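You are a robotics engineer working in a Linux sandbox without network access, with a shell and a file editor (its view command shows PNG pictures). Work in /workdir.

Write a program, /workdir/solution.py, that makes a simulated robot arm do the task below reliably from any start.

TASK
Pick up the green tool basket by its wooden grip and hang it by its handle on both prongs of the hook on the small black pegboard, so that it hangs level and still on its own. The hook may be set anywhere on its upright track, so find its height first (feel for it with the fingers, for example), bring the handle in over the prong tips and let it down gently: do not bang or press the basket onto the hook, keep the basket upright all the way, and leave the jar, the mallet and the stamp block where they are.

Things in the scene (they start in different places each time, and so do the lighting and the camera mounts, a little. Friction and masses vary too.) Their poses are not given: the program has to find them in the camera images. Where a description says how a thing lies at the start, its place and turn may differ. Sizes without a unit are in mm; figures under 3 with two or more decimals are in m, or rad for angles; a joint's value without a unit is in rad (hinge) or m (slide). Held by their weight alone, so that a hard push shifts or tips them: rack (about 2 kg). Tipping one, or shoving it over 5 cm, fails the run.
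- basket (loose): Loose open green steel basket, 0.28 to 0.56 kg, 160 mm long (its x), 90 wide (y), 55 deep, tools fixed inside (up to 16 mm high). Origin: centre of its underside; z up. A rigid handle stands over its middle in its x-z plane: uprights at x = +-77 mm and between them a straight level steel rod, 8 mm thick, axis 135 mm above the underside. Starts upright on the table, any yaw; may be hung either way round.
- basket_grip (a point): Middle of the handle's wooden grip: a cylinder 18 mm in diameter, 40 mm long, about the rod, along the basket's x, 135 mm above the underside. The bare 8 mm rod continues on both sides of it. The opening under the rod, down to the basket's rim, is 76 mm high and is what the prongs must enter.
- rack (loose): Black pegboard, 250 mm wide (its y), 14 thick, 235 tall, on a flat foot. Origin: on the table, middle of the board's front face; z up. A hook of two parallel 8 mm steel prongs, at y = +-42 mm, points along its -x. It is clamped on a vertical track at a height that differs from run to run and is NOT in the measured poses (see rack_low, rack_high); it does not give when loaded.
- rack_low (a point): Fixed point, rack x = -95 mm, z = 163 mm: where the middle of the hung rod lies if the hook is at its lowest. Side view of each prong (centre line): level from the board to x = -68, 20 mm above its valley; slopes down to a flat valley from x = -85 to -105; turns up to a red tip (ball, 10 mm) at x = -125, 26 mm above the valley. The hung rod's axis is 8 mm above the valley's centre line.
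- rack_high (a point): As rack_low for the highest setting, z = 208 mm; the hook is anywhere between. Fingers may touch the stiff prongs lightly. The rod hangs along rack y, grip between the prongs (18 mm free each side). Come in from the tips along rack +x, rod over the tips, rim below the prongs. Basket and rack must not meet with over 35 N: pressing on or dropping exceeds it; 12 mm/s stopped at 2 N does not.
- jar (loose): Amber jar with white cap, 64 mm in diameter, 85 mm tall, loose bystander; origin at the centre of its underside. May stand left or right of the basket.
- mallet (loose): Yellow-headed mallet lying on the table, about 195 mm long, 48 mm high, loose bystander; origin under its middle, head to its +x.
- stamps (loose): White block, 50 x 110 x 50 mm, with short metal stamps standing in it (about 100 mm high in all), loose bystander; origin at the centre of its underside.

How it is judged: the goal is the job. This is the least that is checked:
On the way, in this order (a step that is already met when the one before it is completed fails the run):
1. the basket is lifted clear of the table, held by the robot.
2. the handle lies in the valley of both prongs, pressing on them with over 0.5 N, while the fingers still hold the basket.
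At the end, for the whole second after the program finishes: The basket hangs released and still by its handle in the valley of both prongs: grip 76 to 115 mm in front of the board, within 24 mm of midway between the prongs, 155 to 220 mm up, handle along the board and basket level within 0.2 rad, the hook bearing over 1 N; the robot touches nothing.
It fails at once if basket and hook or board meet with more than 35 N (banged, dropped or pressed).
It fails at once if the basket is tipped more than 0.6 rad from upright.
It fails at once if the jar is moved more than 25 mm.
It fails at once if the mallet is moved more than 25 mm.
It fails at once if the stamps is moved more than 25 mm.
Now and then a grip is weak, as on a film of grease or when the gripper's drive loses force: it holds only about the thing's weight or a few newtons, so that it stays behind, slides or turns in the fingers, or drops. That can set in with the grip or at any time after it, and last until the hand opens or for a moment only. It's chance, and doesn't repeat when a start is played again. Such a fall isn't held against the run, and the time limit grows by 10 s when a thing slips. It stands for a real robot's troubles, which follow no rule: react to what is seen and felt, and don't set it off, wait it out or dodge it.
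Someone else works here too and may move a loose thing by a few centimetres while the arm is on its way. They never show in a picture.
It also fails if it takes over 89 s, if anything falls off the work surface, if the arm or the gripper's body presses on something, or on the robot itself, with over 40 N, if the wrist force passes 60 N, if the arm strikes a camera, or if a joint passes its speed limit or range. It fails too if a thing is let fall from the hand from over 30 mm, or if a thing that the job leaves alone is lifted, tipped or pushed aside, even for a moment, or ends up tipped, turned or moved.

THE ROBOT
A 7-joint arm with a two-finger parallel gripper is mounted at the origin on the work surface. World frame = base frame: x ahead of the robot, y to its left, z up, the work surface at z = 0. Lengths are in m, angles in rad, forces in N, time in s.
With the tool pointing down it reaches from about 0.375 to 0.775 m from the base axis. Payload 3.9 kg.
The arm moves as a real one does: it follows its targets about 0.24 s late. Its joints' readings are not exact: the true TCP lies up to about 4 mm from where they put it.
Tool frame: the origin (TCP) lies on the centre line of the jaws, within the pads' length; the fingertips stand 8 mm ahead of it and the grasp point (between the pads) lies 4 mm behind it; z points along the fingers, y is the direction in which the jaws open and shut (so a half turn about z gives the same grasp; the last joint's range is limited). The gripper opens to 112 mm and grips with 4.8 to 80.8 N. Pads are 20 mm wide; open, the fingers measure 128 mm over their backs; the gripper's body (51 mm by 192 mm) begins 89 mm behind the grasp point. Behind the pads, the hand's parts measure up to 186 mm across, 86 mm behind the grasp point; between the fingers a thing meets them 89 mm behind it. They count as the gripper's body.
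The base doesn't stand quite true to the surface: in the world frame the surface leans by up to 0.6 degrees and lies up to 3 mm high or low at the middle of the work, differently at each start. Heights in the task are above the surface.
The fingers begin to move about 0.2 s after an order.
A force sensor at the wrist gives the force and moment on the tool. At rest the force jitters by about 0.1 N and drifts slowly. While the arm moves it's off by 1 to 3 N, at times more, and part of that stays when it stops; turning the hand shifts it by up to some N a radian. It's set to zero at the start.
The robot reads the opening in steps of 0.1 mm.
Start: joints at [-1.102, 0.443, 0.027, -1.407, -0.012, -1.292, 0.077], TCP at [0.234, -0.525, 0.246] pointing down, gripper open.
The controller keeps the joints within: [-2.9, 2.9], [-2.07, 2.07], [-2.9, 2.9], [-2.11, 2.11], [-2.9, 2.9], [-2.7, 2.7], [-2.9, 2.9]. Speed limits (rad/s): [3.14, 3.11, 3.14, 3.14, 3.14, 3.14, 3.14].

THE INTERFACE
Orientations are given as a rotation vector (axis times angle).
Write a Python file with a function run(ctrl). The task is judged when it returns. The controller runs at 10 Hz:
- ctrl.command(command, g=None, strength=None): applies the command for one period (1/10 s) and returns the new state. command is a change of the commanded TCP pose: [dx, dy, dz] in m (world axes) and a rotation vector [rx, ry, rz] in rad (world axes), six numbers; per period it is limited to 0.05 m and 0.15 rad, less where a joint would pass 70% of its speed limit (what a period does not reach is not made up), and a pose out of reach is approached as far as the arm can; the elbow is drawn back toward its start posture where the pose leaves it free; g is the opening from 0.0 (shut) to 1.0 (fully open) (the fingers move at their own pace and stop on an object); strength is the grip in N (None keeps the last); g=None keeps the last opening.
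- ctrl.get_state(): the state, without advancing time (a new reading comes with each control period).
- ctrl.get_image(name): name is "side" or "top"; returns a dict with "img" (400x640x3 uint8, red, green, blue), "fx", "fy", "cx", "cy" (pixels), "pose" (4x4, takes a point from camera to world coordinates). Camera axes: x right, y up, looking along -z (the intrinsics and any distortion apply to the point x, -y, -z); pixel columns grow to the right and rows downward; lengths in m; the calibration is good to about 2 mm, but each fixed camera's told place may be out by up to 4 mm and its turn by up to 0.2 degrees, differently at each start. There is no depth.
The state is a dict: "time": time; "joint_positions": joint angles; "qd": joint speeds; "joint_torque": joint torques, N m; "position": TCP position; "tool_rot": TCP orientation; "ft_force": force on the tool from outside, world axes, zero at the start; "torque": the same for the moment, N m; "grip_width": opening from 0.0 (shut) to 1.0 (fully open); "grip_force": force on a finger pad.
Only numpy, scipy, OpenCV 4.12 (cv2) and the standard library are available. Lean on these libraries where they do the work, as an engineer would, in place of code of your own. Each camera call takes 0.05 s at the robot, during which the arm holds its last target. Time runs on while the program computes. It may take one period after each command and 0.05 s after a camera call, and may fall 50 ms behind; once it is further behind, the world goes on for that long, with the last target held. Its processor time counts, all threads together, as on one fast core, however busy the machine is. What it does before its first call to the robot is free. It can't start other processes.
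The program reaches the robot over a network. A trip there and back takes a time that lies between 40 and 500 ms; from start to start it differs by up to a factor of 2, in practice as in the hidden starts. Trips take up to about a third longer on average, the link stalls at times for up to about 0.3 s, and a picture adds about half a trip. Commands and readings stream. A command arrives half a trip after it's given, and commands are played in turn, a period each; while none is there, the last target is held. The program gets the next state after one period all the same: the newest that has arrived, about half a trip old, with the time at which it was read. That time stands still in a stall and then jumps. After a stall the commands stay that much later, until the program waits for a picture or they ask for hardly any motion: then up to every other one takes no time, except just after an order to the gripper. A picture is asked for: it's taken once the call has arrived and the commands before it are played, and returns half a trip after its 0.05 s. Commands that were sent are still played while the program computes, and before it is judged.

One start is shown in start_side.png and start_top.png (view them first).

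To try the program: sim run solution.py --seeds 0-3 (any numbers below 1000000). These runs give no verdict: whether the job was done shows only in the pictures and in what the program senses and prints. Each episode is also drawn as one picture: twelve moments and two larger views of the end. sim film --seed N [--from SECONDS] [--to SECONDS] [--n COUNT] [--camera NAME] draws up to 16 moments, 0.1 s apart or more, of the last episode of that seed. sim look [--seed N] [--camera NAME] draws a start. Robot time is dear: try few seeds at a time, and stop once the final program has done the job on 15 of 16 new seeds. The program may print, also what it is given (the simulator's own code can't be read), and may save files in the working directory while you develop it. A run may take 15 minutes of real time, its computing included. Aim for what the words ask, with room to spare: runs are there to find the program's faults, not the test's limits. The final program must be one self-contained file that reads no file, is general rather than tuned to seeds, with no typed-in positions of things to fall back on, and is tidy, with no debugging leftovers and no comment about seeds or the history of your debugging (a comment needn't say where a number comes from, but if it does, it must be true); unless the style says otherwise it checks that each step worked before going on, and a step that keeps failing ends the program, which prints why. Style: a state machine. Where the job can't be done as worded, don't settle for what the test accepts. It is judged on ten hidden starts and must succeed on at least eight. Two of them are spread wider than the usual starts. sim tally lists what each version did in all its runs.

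View /workdir/start_side.png

View /workdir/start_top.png

```bash
cd /workdir; ls -la; sim --help; sim run --help; sim look --help; sim film --help; nproc; python3 -c "import cv2,scipy,numpy;print(cv2.__version__,scipy.__version__,numpy.__version__)"; python3 -c "import matplotlib"
```

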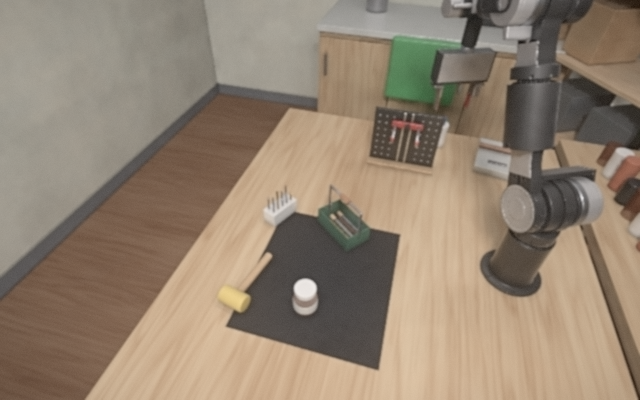

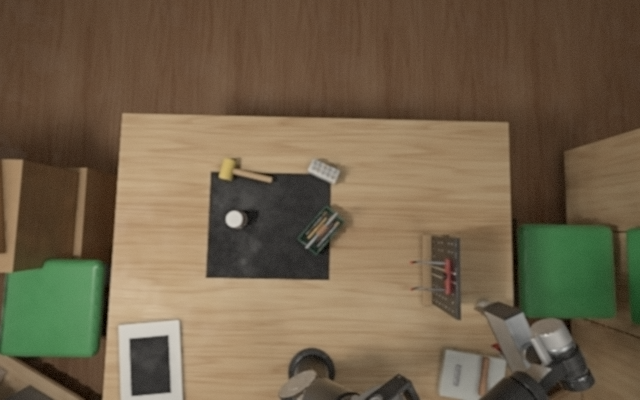

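```text
total 620
drwxr-xr-x  3 agent agent   4096 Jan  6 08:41 .
drwxr-xr-x 23 root  root    4096 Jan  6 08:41 ..
drwxr-xr-x  2 agent agent   4096 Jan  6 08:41 pics
-rw-r--r--  1 agent agent 307553 Jan  1  1970 start_side.png
-rw-r--r--  1 agent agent 309560 Jan  1  1970 start_top.png
usage: sim [-h] {run,look,film,tally} ...

positional arguments:
  {run,look,film,tally}

options:
  -h, --help            show this help message and exit
usage: sim run [-h] [--seeds SEEDS] [--film] program

positional arguments:
  program

options:
  -h, --help     show this help message and exit
  --seeds SEEDS
  --film
usage: sim look [-h] [--seed SEED] [--camera CAMERA]

options:
  -h, --help       show this help message and exit
  --seed SEED
  --camera CAMERA
usage: sim film [-h] [--seed SEED] [--from START] [--to STOP] [--n N]
                [--camera CAMERA]

options:
  -h, --help       show this help message and exit
  --seed SEED
  --from START
  --to STOP
  --n N
  --camera CAMERA
4
4.12.0 1.16.1 2.3.5
Traceback (most recent call last):
  File "<string>", line 1, in <module>
    import matplotlib
ModuleNotFoundError: No module named 'matplotlib'
```

```bash
cd /workdir; mkdir -p data; cat > grab.py <<'E'
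import numpy as np, pickle, time, os
def run(ctrl):
    s=ctrl.get_state(); print(s)
    d={'s':s}
    for n in ('side','top'):
        d[n]=[ctrl.get_image(n) for _ in range(3)]
        print({k:v for k,v in d[n][0].items() if k!='img'}, ctrl.get_state()['time'])
    k=len(os.listdir('data'))
    pickle.dump(d,open('data/g%d_%d.pkl'%(k,os.getpid()),'wb'))
E
sim run grab.py --seeds 0-1; ls data pics; sim look --seed 2; sim tally
```

```text
seed 0: ran (2.28 s)
  peaks (forces smoothed over 0.04 s; joint_speed as a share of its limit): {'wrist_N': 0.03, 'joint_speed': 0.0}
  printed:
    {'time': 0.0, 'joint_positions': array([-1.10212669,  0.44350464,  0.02754137, -1.4080156 , -0.01209851,
           -1.29168045,  0.07705708]), 'qd': array([-8.90312283e-04, -3.26354303e-04, -7.12730865e-04, -3.06667907e-05,
            5.36672279e-04,  1.30629257e-03, -6.50626972e-05]), 'joint_torque': array([-1.09803376e-01, -3.25927463e+01, -1.47802853e+00,  1.30375764e+01,
           -7.34186971e-01,  7.81603573e-03,  8.03226592e-03]), 'position': array([ 0.23426973, -0.52470378,  0.24584337]), 'tool_rot': array([-2.63486435e+00,  1.70930002e+00,  1.84369980e-03]), 'ft_force': array([0., 0., 0.]), 'torque': array([-0.00173455, -0.00112197, -0.00260904]), 'grip_force': 0.0, 'grip_width': 0.9996610169491525}
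    {'fx': 377.0408493726517, 'fy': 377.0408493726517, 'cx': 316.2145314356412, 'cy': 194.62715281762206, 'pose': array([[-0.95723655,  0.19706563, -0.21180963,  0.37649233],
           [-0.2890172 , -0.6186587 ,  0.73056859,  0.82823109],
           [ 0.01293209,  0.76054359,  0.64915808,  0.88421433],
           [ 0.        ,  0.        ,  0.        ,  1.        ]])} 0.4583
    {'fx': 338.2989748822286, 'fy': 338.2989748822286, 'cx': 318.8642013808327, 'cy': 199.56517030324835, 'pose': array([[-0.00592217,  0.99487341, -0.10095461,  0.50184614],
           [-0.99997681, -0.00623135, -0.00274752, -0.01234251],
           [-0.00336252,  0.100936  ,  0.99488724,  1.27677277],
           [ 0.        ,  0.        ,  0.        ,  1.        ]])} 0.9417
seed 1: ran (2.39 s)
  peaks (forces smoothed over 0.04 s; joint_speed as a share of its limit): {'wrist_N': 0.02, 'joint_speed': 0.0}
  printed:
    {'time': 0.0, 'joint_positions': array([-1.10210186,  0.44353964,  0.02748216, -1.40805171, -0.012092  ,
           -1.29158248,  0.07698452]), 'qd': array([-7.01665505e-04,  6.50759441e-05,  1.04485227e-03,  1.15500715e-03,
            5.99449899e-04,  3.10480403e-04,  2.28181236e-04]), 'joint_torque': array([ 2.28780197e-01, -3.26454714e+01, -1.33164510e+00,  1.30363151e+01,
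           -6.98111958e-01,  7.01814594e-03,  7.96775926e-03]), 'position': array([ 0.234262  , -0.52472033,  0.24581219]), 'tool_rot': array([-2.63492441e+00,  1.70925942e+00,  1.82109563e-03]), 'ft_force': array([0., 0., 0.]), 'torque': array([ 0.00257462, -0.00589062,  0.0017428 ]), 'grip_force': 0.0, 'grip_width': 0.9996610169491525}
    {'fx': 377.0408493726517, 'fy': 377.0408493726517, 'cx': 316.2145314356412, 'cy': 194.62715281762206, 'pose': array([[-0.96571455,  0.16283601, -0.20218763,  0.38323682],
           [-0.25945066, -0.6323337 ,  0.72995852,  0.84816525],
           [-0.00898652,  0.75738929,  0.65290176,  0.89238576],
           [ 0.        ,  0.        ,  0.        ,  1.        ]])} 0.5
    {'fx': 338.2989748822286, 'fy': 338.2989748822286, 'cx': 318.8642013808327, 'cy': 199.56517030324835, 'pose': array([[-2.01609070e-02,  9.94564655e-01, -1.02150309e-01,
             4.97339159e-01],
           [-9.99796338e-01, -2.01479673e-02,  1.15853627e-03,
             5.29295411e-03],
           [-9.05881867e-04,  1.02152862e-01,  9.94768301e-01,
             1.29764178e+00],
           [ 0.00000000e+00,  0.00000000e+00,  0.00000000e+00,
             1.00000000e+00]])} 1.05
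2 run
data:
g0_870.pkl
g1_869.pkl

pics:
picture: /workdir/pics/look_1.png
version 1, grab.py: 2 runs, on seeds 0-1; peak wrist force 0 N, highest fall 0 mm, largest shift of a thing to be left alone 0 mm
The program as it stands hasn't run.
```

```bash
cd /workdir; sim run grab.py --seeds 2-11 | grep -c ran; ls data pics; cat > v.py <<'E'
import pickle,glob,cv2,numpy as np
fs=sorted(glob.glob('data/g*.pkl'))
for n in ('side','top'):
    ims=[pickle.load(open(f,'rb'))[n][0]['img'][:,:,::-1] for f in fs]
    cv2.imwrite('m_%s.png'%n,np.vstack([np.hstack(ims[i:i+3]) for i in range(0,12,3)]))
E
python3 v.py
```

View /workdir/m_side.png

View /workdir/m_top.png

```text
10
data:
g0_870.pkl
g10_3501.pkl
g11_3567.pkl
g1_869.pkl
g2_1467.pkl
g3_1469.pkl
g4_1471.pkl
g5_1472.pkl
g6_2464.pkl
g7_2519.pkl
g8_2525.pkl
g9_2522.pkl

pics:
look_1.png
```

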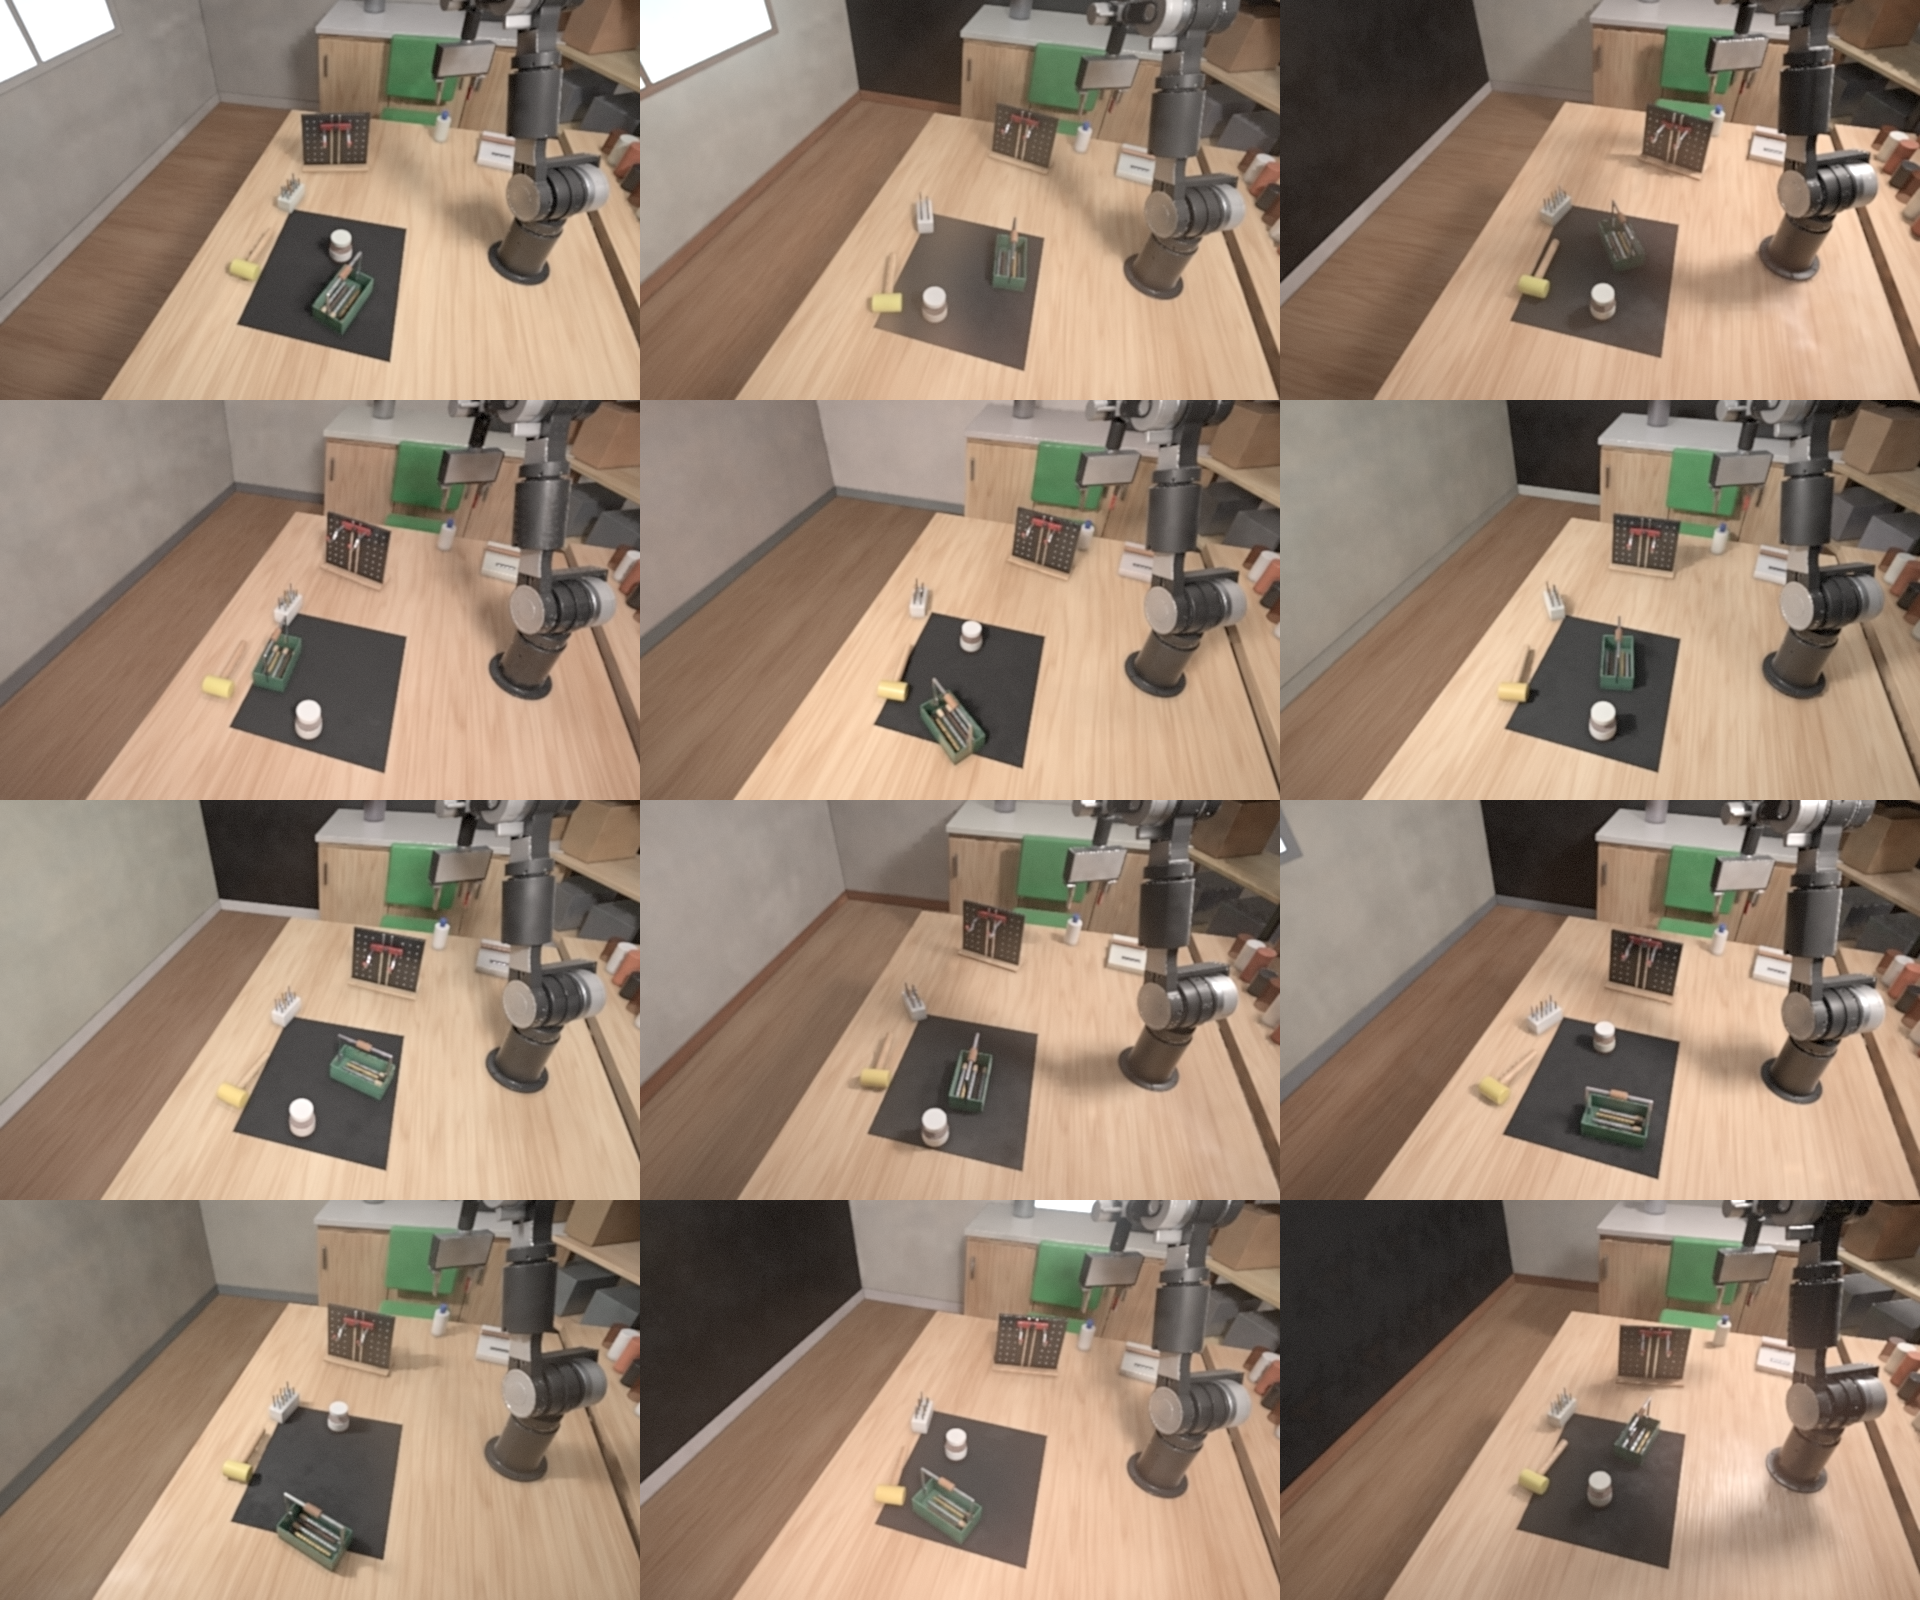

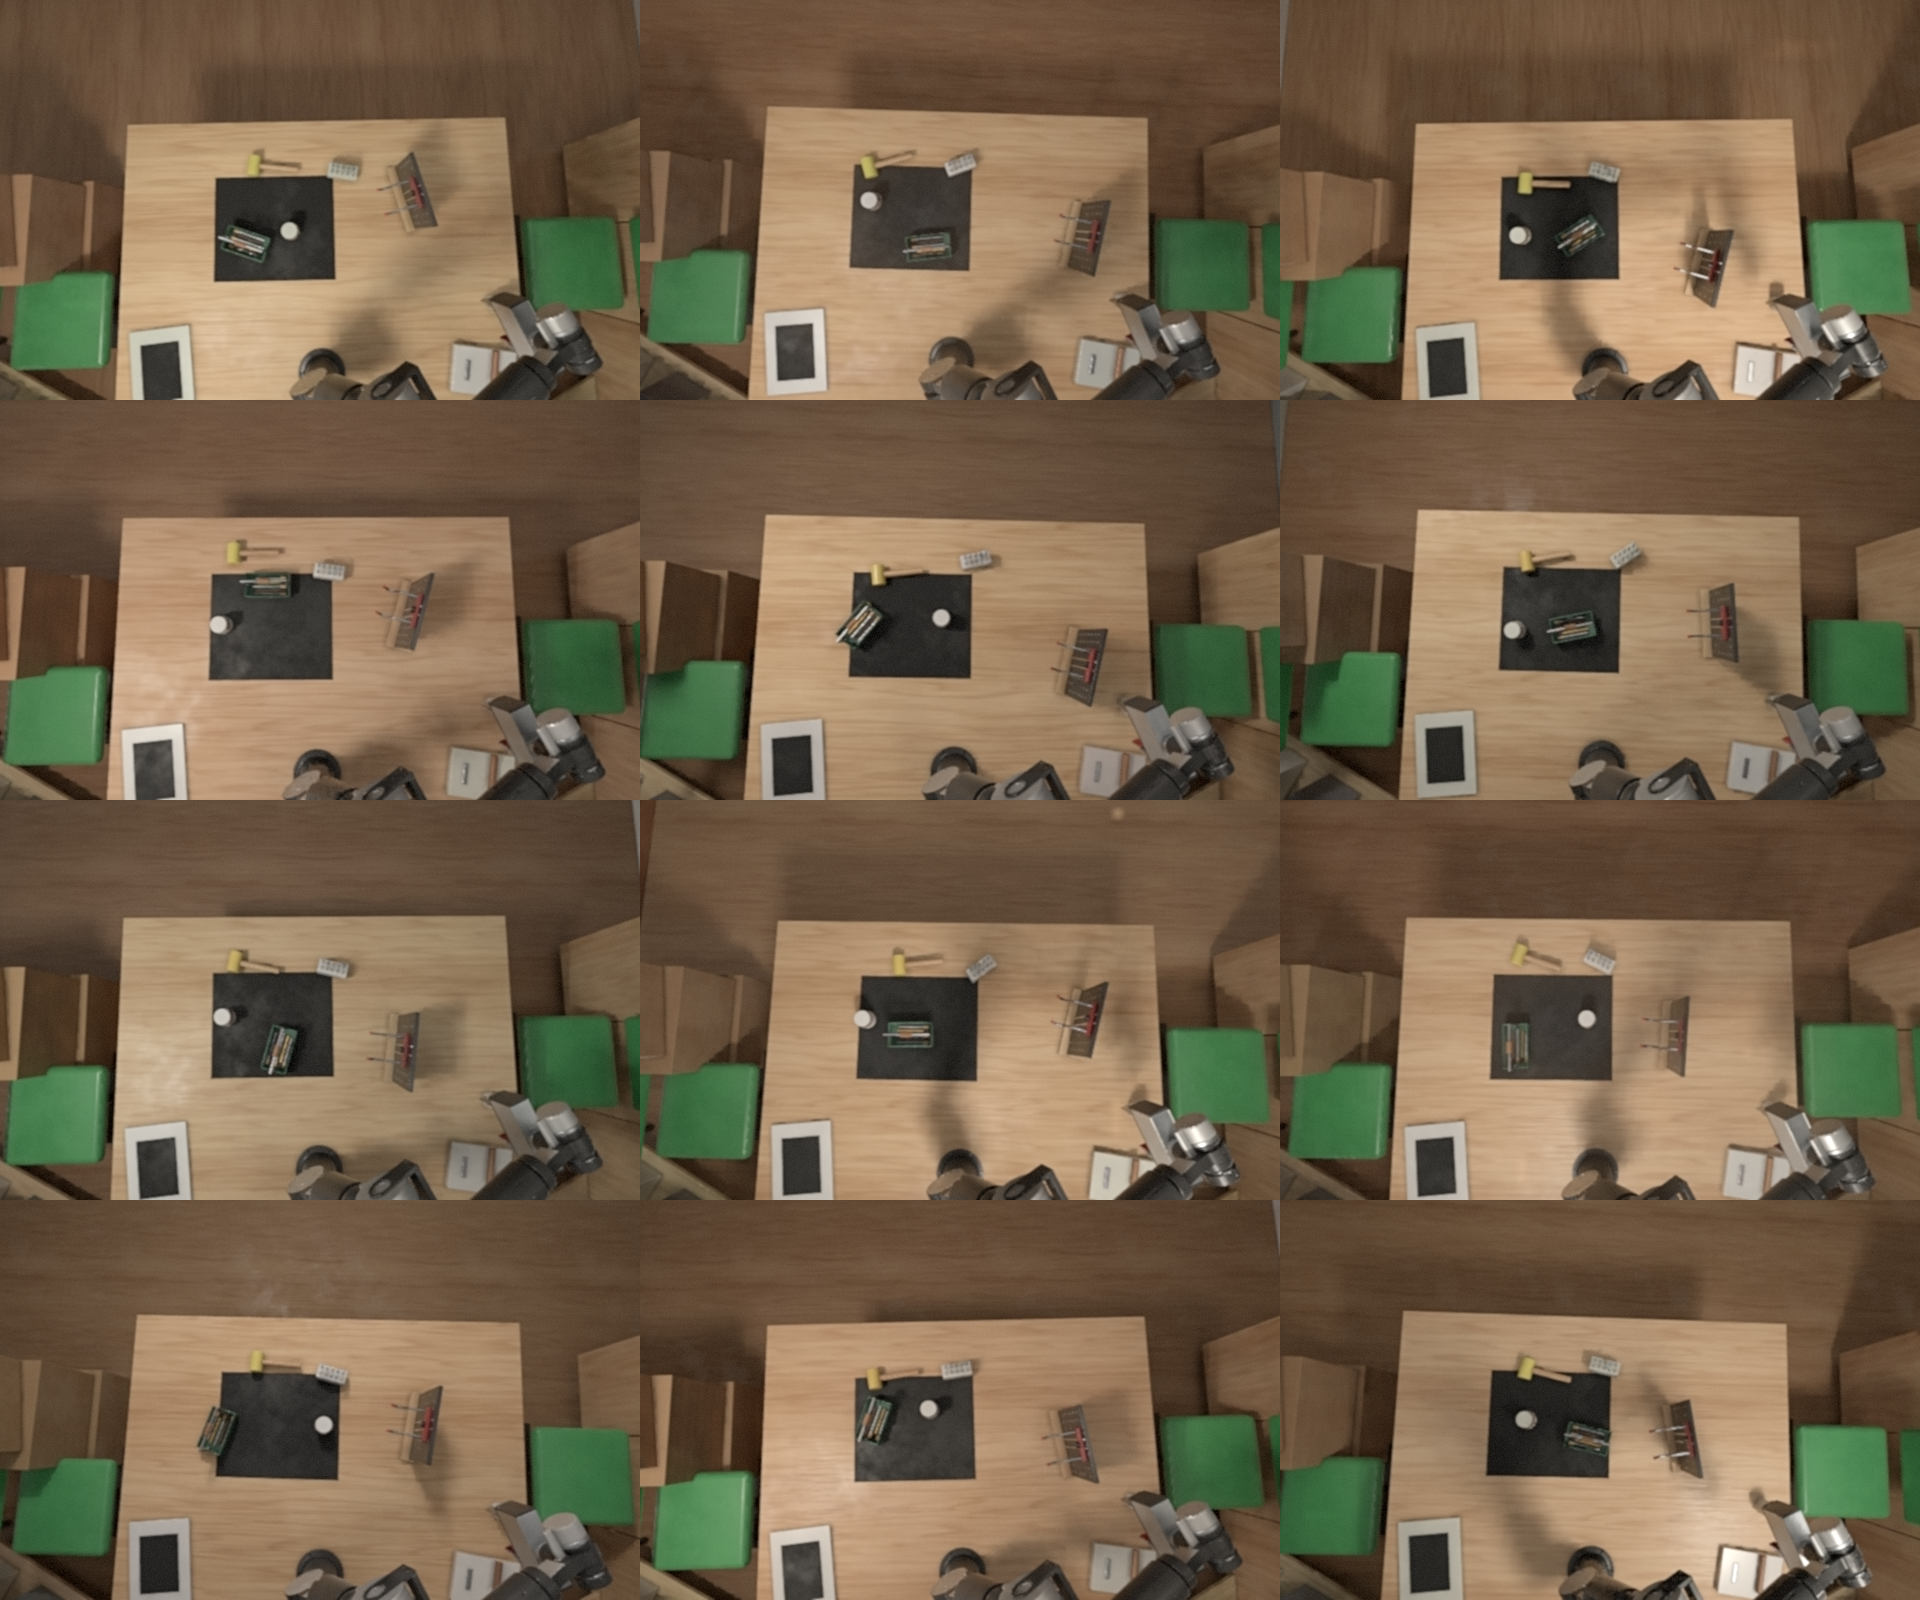

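```bash
cd /workdir; cat > v2.py <<'E'
import pickle,glob,cv2,numpy as np
fs=sorted(glob.glob('data/g*.pkl'))
D=[pickle.load(open(f,'rb')) for f in fs]
def crop(d,n,c,r,s):
    im=np.mean([x['img'] for x in d[n]],0)[:,:,::-1].astype(np.uint8)
    return cv2.resize(im[c[1]-r:c[1]+r,c[0]-r:c[0]+r],None,fx=s,fy=s,interpolation=cv2.INTER_CUBIC)
rs=[(335,142),(385,138),(398,140),(357,148),(404,142),(365,143)]
rt=[(410,192),(445,236),(425,266),(408,210),(442,264),(435,222)]
bs=[(343,295),(370,258),(340,240),(278,255),(312,322),(338,256)]
bt=[(244,243),(288,246),(300,235),(267,184),(220,224),(293,228)]
cv2.imwrite('z1.png',np.vstack([np.hstack([crop(D[i],n,c[i],50,6) for i in range(3)]) for n,c in (('side',rs),('top',rt))]))
cv2.imwrite('z2.png',np.vstack([np.hstack([crop(D[i],n,c[i],50,6) for i in range(3)]) for n,c in (('side',bs),('top',bt))]))
print(np.std(D[0]['top'][0]['img'].astype(float)-D[0]['top'][1]['img'])/1.41)
E
python3 v2.py
```

View /workdir/z1.png

View /workdir/z2.png

```text
1.7281606079431646
```

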